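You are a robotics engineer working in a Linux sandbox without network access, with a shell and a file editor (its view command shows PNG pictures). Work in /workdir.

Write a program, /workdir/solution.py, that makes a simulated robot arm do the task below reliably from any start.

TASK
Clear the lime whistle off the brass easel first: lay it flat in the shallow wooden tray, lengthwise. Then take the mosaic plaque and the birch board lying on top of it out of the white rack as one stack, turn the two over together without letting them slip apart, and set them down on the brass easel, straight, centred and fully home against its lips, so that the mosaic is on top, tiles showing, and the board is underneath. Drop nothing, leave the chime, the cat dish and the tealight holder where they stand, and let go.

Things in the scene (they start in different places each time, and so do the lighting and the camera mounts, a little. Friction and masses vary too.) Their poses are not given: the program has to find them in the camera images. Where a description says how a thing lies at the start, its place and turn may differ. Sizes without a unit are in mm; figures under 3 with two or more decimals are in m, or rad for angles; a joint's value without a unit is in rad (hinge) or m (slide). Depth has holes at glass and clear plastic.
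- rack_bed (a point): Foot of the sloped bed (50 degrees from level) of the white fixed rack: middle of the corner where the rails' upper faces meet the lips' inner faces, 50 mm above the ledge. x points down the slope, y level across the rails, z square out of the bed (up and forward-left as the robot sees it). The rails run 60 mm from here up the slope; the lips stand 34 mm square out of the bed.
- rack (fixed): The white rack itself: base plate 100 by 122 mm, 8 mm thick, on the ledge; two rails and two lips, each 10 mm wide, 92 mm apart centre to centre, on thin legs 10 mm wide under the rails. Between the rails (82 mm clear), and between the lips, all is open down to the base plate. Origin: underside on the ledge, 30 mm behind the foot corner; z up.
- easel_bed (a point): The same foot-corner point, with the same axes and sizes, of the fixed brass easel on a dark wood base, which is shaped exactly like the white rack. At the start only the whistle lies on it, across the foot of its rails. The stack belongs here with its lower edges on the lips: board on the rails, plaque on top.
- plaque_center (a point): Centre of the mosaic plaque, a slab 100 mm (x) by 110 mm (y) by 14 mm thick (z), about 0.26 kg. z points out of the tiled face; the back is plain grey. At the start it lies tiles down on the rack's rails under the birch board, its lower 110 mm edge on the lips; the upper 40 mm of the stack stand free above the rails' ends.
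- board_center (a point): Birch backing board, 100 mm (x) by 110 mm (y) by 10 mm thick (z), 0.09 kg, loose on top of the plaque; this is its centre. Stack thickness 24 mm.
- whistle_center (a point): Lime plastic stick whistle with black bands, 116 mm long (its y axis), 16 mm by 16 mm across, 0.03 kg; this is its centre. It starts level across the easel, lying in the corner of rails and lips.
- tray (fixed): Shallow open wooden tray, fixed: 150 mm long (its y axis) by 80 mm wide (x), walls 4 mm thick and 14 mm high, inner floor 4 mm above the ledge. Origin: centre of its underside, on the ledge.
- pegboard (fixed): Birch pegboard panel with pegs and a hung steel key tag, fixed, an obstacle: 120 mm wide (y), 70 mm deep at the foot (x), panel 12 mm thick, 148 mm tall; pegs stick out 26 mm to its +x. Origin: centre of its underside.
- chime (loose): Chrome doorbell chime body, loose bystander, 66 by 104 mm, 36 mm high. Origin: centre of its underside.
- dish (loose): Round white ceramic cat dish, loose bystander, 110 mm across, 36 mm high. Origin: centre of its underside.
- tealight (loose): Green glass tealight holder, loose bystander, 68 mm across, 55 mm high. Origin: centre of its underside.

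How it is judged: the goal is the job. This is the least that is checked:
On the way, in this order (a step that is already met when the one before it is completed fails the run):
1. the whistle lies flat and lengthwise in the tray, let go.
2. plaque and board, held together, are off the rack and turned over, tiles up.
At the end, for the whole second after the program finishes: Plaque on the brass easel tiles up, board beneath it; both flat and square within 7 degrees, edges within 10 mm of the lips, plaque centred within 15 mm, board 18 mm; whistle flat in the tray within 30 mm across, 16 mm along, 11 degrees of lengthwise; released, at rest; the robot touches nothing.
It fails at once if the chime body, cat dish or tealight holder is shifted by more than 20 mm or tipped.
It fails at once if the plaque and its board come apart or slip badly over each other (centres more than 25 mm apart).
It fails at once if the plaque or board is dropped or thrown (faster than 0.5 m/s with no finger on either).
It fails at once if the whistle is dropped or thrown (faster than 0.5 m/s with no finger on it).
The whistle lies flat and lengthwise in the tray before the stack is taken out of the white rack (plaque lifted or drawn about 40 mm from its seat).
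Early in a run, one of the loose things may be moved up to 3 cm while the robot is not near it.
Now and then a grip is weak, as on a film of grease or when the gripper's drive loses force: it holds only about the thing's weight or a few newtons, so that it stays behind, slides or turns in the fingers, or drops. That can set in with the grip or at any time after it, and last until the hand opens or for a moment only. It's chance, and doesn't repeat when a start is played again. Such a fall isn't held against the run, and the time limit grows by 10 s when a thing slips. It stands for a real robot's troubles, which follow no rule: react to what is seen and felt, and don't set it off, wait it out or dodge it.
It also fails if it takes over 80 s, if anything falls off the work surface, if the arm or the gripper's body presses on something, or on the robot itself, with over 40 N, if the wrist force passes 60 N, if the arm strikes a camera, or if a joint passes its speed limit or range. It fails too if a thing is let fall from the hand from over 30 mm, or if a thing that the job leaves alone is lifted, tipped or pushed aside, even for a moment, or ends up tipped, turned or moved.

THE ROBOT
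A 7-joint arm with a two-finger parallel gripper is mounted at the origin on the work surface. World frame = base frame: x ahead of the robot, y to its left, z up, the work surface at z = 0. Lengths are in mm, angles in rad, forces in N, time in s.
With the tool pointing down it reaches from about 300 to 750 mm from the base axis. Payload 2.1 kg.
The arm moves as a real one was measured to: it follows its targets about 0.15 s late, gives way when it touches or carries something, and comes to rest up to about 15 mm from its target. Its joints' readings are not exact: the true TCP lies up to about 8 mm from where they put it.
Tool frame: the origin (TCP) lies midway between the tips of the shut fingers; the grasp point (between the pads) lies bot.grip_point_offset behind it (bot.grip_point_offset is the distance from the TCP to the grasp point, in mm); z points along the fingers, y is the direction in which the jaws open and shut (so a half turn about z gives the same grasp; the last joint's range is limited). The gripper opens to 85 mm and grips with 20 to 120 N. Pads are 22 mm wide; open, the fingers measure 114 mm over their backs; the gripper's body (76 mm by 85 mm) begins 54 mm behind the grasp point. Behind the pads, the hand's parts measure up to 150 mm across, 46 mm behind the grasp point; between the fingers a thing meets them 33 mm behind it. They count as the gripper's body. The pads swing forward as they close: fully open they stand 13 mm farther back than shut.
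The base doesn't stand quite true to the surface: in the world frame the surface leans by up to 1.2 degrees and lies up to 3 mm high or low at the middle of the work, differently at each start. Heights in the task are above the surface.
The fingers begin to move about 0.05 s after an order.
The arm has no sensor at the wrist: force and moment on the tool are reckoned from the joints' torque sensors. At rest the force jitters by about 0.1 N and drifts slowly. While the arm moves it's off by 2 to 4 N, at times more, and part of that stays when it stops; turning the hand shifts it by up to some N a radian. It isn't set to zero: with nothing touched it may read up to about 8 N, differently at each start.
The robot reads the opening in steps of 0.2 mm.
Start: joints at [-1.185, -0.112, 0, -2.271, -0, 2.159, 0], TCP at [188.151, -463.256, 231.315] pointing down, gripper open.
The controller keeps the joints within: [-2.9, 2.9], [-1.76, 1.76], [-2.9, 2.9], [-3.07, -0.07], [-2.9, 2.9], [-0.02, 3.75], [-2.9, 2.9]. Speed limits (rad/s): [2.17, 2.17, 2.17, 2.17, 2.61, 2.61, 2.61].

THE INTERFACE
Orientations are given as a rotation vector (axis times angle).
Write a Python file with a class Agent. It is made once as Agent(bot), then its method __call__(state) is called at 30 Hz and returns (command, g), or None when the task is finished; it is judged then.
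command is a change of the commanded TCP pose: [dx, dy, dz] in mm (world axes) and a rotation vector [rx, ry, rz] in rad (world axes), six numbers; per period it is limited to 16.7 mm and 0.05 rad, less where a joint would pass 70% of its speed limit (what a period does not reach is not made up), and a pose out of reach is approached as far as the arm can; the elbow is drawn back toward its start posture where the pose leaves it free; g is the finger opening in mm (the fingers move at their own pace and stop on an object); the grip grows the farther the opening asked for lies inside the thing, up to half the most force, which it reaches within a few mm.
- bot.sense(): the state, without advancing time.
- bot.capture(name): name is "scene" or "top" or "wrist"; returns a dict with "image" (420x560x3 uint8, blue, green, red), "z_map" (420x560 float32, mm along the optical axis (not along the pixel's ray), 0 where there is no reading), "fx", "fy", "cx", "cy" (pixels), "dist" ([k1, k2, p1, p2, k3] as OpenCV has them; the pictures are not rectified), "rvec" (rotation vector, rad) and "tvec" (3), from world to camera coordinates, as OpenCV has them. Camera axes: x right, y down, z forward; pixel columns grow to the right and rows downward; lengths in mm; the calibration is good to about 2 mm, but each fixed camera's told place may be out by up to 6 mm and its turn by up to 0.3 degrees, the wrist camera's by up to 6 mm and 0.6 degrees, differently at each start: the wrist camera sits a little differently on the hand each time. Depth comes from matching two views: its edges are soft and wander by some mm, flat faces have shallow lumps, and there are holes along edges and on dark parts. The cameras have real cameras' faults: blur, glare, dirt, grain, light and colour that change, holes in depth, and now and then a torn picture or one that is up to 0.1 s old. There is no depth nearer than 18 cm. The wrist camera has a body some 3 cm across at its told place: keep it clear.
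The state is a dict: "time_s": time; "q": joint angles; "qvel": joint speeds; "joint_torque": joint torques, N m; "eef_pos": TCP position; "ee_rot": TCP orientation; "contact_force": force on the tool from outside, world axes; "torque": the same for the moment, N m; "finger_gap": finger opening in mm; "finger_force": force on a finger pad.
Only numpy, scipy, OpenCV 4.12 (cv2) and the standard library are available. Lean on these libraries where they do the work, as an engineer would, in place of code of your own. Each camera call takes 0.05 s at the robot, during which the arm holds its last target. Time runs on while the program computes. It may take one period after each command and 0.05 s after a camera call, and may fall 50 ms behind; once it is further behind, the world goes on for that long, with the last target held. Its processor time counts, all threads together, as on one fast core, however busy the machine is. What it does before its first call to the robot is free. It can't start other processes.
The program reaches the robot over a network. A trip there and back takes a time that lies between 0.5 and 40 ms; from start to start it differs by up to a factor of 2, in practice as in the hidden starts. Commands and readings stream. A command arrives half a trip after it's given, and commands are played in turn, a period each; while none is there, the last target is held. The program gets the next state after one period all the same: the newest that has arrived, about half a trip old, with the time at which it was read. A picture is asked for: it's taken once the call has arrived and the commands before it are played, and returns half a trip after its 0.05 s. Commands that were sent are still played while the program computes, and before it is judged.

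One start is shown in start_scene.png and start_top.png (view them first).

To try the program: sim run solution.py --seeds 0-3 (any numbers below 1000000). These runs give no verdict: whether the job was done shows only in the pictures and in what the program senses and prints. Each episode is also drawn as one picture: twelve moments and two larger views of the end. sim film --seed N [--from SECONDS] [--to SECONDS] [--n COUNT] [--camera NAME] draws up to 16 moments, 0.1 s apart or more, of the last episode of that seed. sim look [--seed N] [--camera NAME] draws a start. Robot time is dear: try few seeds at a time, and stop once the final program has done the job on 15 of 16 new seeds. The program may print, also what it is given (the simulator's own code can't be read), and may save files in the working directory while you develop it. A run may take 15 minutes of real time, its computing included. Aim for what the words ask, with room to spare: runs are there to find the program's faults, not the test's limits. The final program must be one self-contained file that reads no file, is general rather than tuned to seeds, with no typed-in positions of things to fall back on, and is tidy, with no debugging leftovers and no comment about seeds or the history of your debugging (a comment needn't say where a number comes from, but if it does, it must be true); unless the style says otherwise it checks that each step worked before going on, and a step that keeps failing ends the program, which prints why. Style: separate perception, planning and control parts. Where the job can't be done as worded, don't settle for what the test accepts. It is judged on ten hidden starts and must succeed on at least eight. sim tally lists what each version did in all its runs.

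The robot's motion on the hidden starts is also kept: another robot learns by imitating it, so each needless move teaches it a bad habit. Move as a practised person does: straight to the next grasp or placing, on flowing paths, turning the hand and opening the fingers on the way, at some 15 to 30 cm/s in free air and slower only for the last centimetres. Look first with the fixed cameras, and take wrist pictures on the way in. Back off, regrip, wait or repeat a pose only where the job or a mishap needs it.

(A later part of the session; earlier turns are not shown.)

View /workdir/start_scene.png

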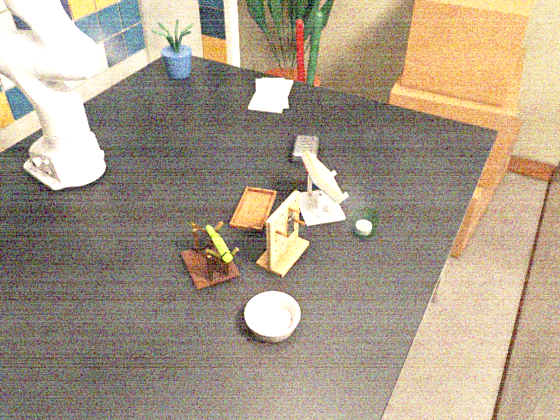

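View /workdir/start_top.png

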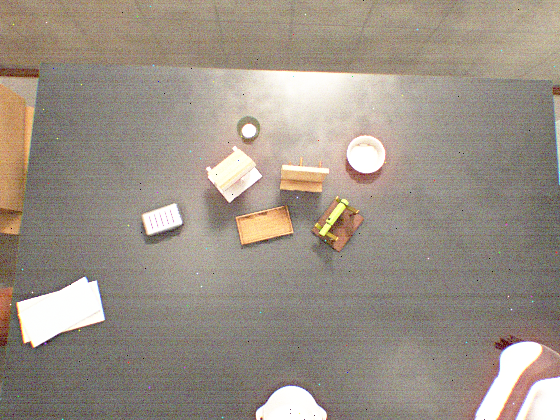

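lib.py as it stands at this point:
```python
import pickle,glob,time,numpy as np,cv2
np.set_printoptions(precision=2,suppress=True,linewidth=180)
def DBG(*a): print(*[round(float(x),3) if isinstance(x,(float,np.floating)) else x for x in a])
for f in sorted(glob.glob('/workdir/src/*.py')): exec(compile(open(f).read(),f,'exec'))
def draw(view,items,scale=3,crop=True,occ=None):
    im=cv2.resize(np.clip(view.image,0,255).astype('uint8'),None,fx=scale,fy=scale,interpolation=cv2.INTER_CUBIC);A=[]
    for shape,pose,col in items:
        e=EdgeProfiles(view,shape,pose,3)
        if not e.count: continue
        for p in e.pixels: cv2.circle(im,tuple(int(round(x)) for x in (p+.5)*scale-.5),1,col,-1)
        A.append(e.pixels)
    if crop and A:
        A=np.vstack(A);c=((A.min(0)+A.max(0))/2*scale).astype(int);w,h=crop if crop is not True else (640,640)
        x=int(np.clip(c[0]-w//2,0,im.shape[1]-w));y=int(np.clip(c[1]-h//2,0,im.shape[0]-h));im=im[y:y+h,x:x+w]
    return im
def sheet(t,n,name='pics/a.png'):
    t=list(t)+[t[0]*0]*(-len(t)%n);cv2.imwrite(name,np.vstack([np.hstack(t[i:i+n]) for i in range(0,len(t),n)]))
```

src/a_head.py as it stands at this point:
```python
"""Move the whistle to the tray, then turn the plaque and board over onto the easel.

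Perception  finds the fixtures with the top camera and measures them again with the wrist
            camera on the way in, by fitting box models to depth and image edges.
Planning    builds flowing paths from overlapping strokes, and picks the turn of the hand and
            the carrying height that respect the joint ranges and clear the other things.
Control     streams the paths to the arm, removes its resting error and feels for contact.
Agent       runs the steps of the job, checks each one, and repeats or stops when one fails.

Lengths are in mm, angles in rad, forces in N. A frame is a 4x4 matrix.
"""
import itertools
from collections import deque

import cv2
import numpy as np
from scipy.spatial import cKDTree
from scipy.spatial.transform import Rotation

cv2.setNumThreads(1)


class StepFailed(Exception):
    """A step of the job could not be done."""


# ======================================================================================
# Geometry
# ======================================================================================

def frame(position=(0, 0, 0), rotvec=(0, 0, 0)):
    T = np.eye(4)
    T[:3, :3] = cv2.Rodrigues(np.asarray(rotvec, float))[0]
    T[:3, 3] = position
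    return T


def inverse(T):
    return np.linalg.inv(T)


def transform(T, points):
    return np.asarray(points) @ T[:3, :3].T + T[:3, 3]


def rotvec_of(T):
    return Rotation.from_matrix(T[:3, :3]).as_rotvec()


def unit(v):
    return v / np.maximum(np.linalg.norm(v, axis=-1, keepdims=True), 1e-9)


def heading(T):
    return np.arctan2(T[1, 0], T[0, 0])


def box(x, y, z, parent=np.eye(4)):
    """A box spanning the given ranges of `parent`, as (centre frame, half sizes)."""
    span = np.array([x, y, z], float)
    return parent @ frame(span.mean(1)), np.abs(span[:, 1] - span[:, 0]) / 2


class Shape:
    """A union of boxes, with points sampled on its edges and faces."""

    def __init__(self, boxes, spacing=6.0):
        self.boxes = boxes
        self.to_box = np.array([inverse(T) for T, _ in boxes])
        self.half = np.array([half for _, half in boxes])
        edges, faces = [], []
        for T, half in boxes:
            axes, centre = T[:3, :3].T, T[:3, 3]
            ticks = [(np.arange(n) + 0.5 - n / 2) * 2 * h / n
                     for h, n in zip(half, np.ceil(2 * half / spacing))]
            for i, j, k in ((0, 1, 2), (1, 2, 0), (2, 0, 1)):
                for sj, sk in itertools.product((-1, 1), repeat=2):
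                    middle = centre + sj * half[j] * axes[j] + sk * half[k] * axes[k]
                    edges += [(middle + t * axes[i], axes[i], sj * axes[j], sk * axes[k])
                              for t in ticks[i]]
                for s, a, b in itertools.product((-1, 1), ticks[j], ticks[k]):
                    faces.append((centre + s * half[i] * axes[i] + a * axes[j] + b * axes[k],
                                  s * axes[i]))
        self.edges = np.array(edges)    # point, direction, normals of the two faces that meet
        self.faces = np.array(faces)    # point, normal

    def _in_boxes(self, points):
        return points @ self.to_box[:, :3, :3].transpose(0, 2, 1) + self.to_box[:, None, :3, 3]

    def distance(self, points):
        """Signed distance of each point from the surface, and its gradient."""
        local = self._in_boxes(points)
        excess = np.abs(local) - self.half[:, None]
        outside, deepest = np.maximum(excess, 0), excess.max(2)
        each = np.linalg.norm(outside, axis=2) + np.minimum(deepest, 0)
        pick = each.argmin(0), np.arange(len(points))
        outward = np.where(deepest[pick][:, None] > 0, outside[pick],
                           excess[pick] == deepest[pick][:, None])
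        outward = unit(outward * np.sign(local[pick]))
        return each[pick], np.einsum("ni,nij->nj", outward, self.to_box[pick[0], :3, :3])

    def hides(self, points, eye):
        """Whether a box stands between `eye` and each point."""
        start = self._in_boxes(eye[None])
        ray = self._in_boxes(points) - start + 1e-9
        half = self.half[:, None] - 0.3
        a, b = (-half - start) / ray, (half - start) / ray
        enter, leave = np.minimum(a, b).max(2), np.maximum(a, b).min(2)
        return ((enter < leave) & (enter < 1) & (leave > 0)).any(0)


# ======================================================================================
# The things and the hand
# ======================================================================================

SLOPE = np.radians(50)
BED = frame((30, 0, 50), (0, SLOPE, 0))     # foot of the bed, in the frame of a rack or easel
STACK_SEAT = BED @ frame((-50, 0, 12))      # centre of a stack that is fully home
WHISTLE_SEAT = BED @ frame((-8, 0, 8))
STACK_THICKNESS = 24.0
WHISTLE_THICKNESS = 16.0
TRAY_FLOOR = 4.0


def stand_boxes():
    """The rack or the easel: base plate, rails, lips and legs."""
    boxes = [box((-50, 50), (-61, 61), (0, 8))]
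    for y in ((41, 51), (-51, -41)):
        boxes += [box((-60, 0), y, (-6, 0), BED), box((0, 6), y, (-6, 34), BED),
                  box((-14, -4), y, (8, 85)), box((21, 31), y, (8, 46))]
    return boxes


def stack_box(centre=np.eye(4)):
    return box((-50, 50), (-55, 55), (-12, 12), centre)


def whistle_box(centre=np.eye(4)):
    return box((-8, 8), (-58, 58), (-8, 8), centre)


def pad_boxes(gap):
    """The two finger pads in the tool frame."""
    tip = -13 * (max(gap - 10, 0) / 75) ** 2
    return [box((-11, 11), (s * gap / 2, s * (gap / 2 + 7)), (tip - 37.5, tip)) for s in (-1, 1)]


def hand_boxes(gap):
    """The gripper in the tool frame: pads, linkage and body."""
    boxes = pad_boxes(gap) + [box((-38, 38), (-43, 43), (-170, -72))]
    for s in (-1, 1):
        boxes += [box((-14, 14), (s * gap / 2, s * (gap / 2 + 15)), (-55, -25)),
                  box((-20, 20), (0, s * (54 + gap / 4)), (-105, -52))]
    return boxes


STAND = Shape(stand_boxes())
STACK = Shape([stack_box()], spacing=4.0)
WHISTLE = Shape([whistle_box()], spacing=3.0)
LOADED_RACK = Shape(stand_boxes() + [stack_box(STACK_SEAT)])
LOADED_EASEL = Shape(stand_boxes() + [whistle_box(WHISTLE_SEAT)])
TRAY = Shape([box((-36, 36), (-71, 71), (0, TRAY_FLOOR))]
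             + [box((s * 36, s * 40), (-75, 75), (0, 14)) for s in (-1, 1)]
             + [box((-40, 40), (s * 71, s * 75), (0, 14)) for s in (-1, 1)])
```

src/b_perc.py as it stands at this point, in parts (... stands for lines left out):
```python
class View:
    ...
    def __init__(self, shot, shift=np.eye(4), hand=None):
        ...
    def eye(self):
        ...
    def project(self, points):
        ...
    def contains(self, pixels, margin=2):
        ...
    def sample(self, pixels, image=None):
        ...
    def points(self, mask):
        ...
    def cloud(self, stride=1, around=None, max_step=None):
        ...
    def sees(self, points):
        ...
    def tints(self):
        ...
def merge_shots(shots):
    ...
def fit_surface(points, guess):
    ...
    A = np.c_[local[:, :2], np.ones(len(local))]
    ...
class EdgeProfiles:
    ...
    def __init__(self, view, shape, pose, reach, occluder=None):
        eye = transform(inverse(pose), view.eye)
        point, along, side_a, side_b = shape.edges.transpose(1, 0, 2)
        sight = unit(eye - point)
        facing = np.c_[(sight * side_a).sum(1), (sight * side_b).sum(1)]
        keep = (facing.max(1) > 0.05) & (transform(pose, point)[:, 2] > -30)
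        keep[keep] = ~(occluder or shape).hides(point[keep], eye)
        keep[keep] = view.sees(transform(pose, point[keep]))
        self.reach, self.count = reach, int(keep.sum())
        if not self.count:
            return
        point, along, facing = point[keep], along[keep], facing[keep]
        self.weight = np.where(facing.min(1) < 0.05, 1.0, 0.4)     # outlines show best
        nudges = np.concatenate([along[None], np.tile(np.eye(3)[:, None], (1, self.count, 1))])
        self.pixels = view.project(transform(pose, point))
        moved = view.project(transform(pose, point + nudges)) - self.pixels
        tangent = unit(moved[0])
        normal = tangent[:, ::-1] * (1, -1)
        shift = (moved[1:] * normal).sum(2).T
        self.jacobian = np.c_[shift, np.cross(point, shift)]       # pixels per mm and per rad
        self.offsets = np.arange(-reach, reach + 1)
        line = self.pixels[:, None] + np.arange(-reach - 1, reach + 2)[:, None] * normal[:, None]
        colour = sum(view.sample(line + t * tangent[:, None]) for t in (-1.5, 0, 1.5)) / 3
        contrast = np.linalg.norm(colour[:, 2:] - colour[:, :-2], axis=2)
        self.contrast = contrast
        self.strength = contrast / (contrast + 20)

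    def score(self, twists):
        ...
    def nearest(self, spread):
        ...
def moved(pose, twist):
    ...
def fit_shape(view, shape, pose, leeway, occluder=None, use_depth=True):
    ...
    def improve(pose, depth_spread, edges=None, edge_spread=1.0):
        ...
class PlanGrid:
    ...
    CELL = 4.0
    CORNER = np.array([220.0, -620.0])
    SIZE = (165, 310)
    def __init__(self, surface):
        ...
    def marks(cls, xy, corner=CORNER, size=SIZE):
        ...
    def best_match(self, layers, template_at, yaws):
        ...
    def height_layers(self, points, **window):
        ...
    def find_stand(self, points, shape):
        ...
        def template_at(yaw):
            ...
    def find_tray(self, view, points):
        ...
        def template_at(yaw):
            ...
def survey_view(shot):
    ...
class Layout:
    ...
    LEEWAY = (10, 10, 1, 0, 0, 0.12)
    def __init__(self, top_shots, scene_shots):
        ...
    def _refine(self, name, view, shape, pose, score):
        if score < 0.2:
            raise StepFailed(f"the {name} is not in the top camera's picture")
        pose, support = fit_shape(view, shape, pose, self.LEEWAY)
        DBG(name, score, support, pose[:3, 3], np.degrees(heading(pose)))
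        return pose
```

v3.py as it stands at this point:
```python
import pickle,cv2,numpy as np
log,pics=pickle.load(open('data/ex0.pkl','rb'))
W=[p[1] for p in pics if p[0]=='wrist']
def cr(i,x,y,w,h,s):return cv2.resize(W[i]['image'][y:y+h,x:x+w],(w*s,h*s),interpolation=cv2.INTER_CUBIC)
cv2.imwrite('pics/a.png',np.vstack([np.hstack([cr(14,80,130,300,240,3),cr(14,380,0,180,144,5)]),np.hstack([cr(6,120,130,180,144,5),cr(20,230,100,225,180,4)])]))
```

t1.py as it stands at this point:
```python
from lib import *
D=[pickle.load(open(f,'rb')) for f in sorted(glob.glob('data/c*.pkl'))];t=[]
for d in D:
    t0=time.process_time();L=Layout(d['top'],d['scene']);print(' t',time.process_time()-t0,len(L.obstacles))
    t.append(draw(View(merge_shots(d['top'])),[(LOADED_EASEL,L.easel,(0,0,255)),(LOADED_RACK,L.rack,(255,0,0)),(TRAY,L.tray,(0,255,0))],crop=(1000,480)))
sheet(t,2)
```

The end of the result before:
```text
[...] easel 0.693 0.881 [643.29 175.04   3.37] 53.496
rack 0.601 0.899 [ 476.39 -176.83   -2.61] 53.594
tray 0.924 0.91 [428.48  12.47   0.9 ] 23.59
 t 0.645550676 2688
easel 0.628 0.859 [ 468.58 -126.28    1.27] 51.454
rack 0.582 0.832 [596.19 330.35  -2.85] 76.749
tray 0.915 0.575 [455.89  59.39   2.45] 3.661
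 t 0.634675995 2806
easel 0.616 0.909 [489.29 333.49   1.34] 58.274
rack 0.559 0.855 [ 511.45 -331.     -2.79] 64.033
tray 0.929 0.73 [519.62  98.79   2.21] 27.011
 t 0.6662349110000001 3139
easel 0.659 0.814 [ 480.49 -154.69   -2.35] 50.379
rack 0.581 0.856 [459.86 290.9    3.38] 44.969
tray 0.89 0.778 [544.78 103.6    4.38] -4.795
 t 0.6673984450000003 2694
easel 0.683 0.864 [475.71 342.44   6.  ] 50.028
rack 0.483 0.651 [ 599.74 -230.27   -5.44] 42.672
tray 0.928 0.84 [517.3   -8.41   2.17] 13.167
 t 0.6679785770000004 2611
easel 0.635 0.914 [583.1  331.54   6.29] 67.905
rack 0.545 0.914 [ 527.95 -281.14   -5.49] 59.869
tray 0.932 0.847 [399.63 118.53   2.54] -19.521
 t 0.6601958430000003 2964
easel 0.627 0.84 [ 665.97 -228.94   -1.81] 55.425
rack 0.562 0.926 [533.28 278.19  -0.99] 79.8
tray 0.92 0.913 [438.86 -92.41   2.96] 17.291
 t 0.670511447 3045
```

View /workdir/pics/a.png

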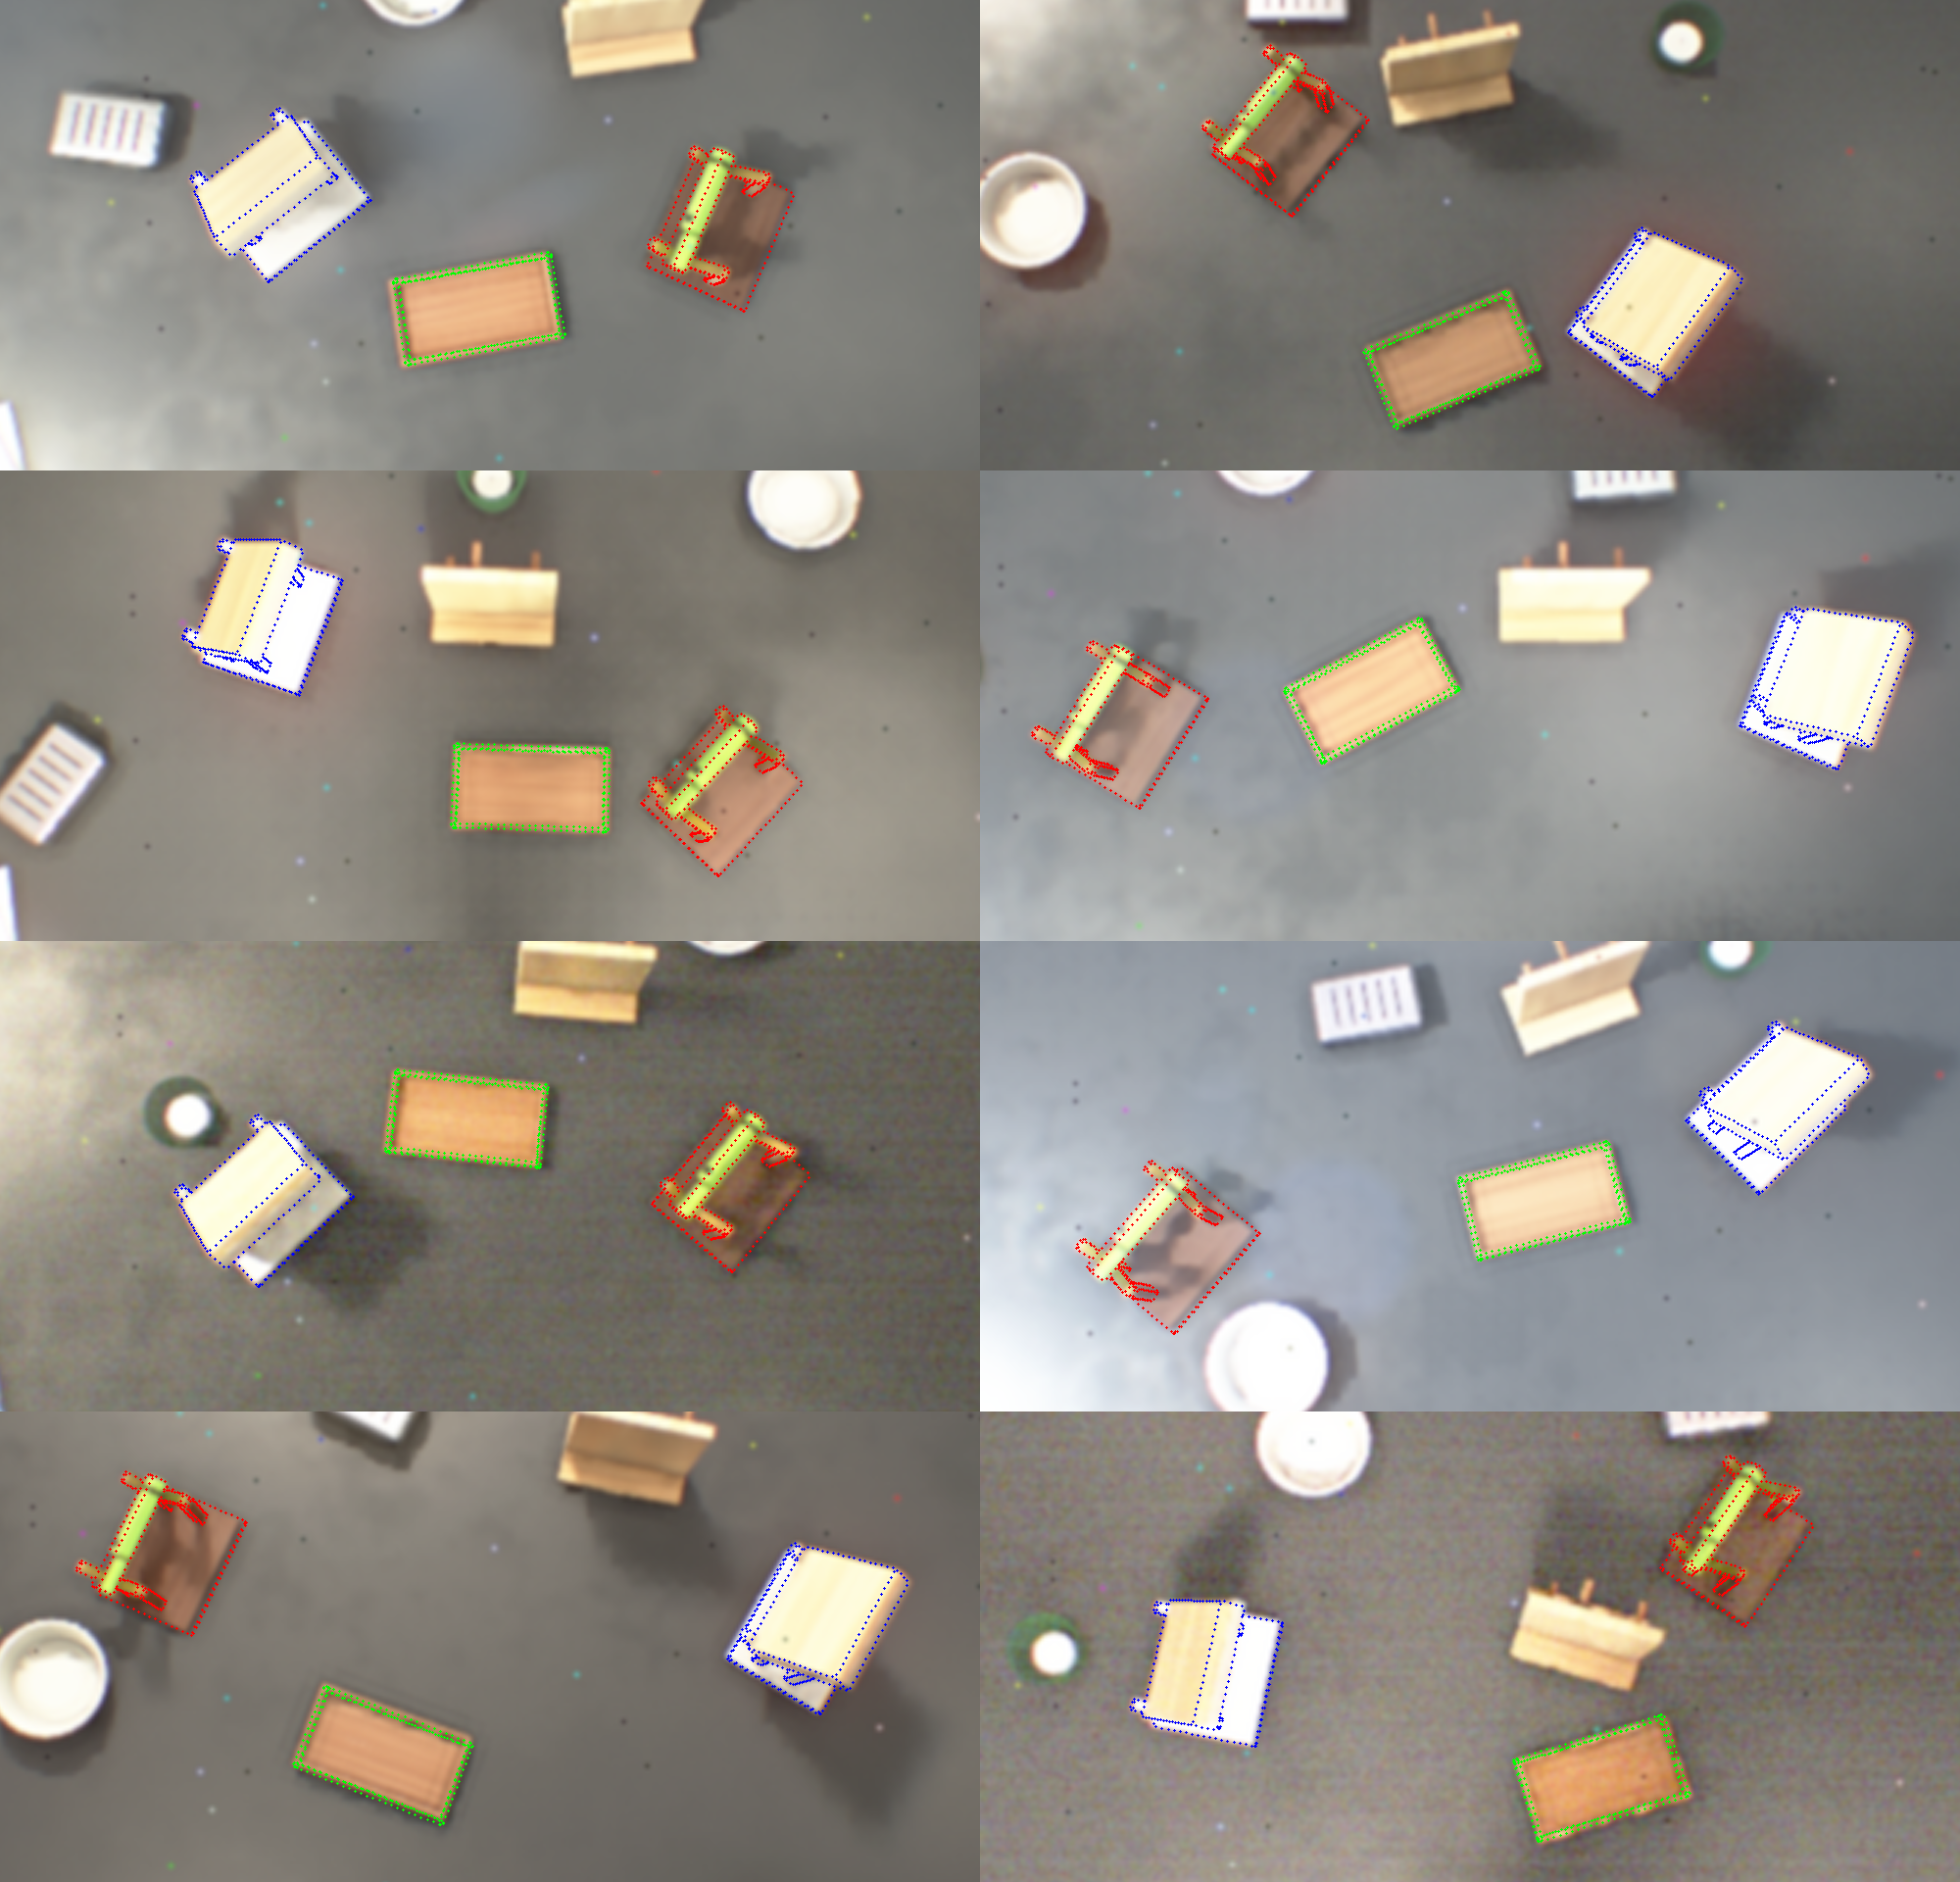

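```bash
cd /workdir; python3 - <<'E'
s=open('src/a_head.py').read()
i=s.index('TRAY = Shape')
s=s[:i]+'TRAY = Shape([box((-40, 40), (-75, 75), (0, 14))])\n'
open('src/a_head.py','w').write(s)
s=open('src/b_perc.py').read()
s=s.replace("fit_shape(view, shape, pose, self.LEEWAY)","fit_shape(view, shape, pose, self.LEEWAY, use_depth=shape is not TRAY)")
s=s.replace("keep = (facing.max(1) > 0.05) & (transform(pose, point)[:, 2] > -30)","keep = facing.max(1) > 0.05")
open('src/b_perc.py','w').write(s)
E
cat > t2.py <<'E'
from lib import *
log,pics=pickle.load(open('data/ex0.pkl','rb'))
L=Layout([p[1] for p in pics if p[0]=='top'],[p[1] for p in pics if p[0]=='scene'])
W=[p for p in pics if p[0]=='wrist'];t=[]
for i,(n,c,a,b) in enumerate(W):
    shape,pose=(LOADED_EASEL,L.easel) if i<15 else (TRAY,L.tray) if i<17 else (LOADED_RACK,L.rack)
    hs=Shape(hand_boxes(a['finger_gap']),100)
    t0=time.process_time()
    v=View(c,hand=(frame(a['eef_pos'],a['ee_rot']),hs))
    v.surface=fit_surface(v.cloud(8),pose)
    p,s=fit_shape(v,shape,v.surface,(14,14,1.5,0.005,0.005,0.07),use_depth=shape is not TRAY)
    print(i,p[:3,3],v.surface[2,3].round(1),np.degrees(rotvec_of(p)),round(s,2),round(time.process_time()-t0,3))
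    if i in(1,6,12,15,17,20):t.append(draw(v,[(shape,p,(255,0,0))],4,(700,800)))
sheet(t,3)
D=[pickle.load(open(f,'rb')) for f in sorted(glob.glob('data/c*.pkl'))];t=[]
for d in D:
    a=d['st'];T=frame(a['eef_pos'],a['ee_rot']);P=Shape(pad_boxes(a['finger_gap']),2)
    for c in d['wrist'][:2]:
        v=View(c);p,s=fit_shape(v,P,T,(7,7,7,0,0,0),use_depth=False);print((inverse(T)@p)[:3,3],s)
    v.image=np.clip(v.image*2,0,255)
    t.append(draw(v,[(P,p,(0,0,255))],4,(1000,400)))
sheet(t,2,'pics/b.png')
E
OMP_NUM_THREADS=1 python3 t2.py
```

View /workdir/pics/a.png

View /workdir/pics/b.png

```text
easel 0.612 0.865 [ 496.6  -112.96   -1.15] 64.862
rack 0.638 0.896 [527.9  301.72   3.46] 38.874
tray 0.922 1.0 [422.99 121.53   1.92] 9.638
0 [ 494.51 -124.58    2.58] 2.6 [-1.22 -0.14 66.99] 0.81 0.027
1 [ 496.55 -124.92    3.53] 3.4 [-1.27 -0.29 66.82] 0.82 0.026
2 [ 497.92 -125.27    3.99] 3.9 [-1.31 -0.56 66.79] 0.77 0.027
3 [ 498.71 -125.66    4.37] 4.1 [-1.37 -0.66 66.61] 0.81 0.026
4 [ 498.98 -125.92    4.45] 4.3 [-1.41 -0.64 66.61] 0.81 0.026
5 [ 499.16 -126.03    4.54] 4.4 [-1.49 -0.58 66.56] 0.83 0.027
6 [ 499.19 -126.04    4.49] 4.4 [-1.48 -0.57 66.51] 0.8 0.026
7 [ 499.19 -125.94    4.55] 4.4 [-1.47 -0.59 66.52] 0.81 0.026
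8 [ 499.14 -125.77    4.58] 4.3 [-1.43 -0.63 66.54] 0.81 0.026
9 [ 499.   -125.52    4.59] 4.3 [-1.44 -0.72 66.54] 0.8 0.028
10 [ 498.91 -125.13    4.55] 4.4 [-1.43 -0.74 66.55] 0.79 0.025
11 [ 498.5  -124.21    4.6 ] 4.4 [-1.53 -0.64 66.71] 0.81 0.025
12 [ 498.52 -124.24    4.59] 4.3 [-1.54 -0.69 66.63] 0.77 0.025
13 [ 499.05 -123.13    5.02] 4.9 [-1.64 -0.73 66.93] 0.79 0.023
14 [ 498.99 -123.15    5.01] 4.7 [-1.69 -0.68 67.01] 0.77 0.022
15 [425.43 123.    10.41] 9.7 [ 0.56 -1.38 11.84] 0.99 0.008
16 [425.42 122.99  10.41] 9.7 [ 0.54 -1.37 11.84] 0.99 0.009
17 [528.32 298.75  13.13] 13.2 [-0.55 -2.11 40.59] 0.85 0.025
18 [528.3  298.8   13.18] 13.2 [-0.53 -2.14 40.48] 0.86 0.027
19 [528.26 299.46  12.16] 11.5 [-1.01 -2.07 40.85] 0.76 0.027
20 [528.32 299.63  12.2 ] 11.6 [-0.92 -2.11 40.81] 0.8 0.024
[ 3.98 -1.75 -3.61] 0.5833333333333334
[ 3.86 -1.69 -2.61] 0.670343137254902
[ 0.14  0.17 -5.45] 0.6458333333333334
[ 0.13  0.2  -5.18] 0.6899509803921569
[0.14 0.33 3.61] 0.7095588235294119
[0.15 0.33 3.6 ] 0.7107843137254902
[ 3.27  4.34 -1.84] 0.5637254901960784
[ 3.1   4.32 -0.82] 0.6004901960784315
[ 5.67 -0.33 -1.29] 0.3970588235294118
[ 5.65 -0.33 -1.27] 0.3970588235294118
[-3.1  -1.03  1.78] 0.5772058823529412
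[-3.1  -1.02  1.75] 0.5955882352941178
[ 0.91  1.91 -3.24] 0.6593137254901961
[ 0.91  1.91 -3.24] 0.661764705882353
[ 1.02 -1.5  -5.36] 0.6936274509803921
[ 0.95 -1.51 -4.89] 0.7009803921568628
```

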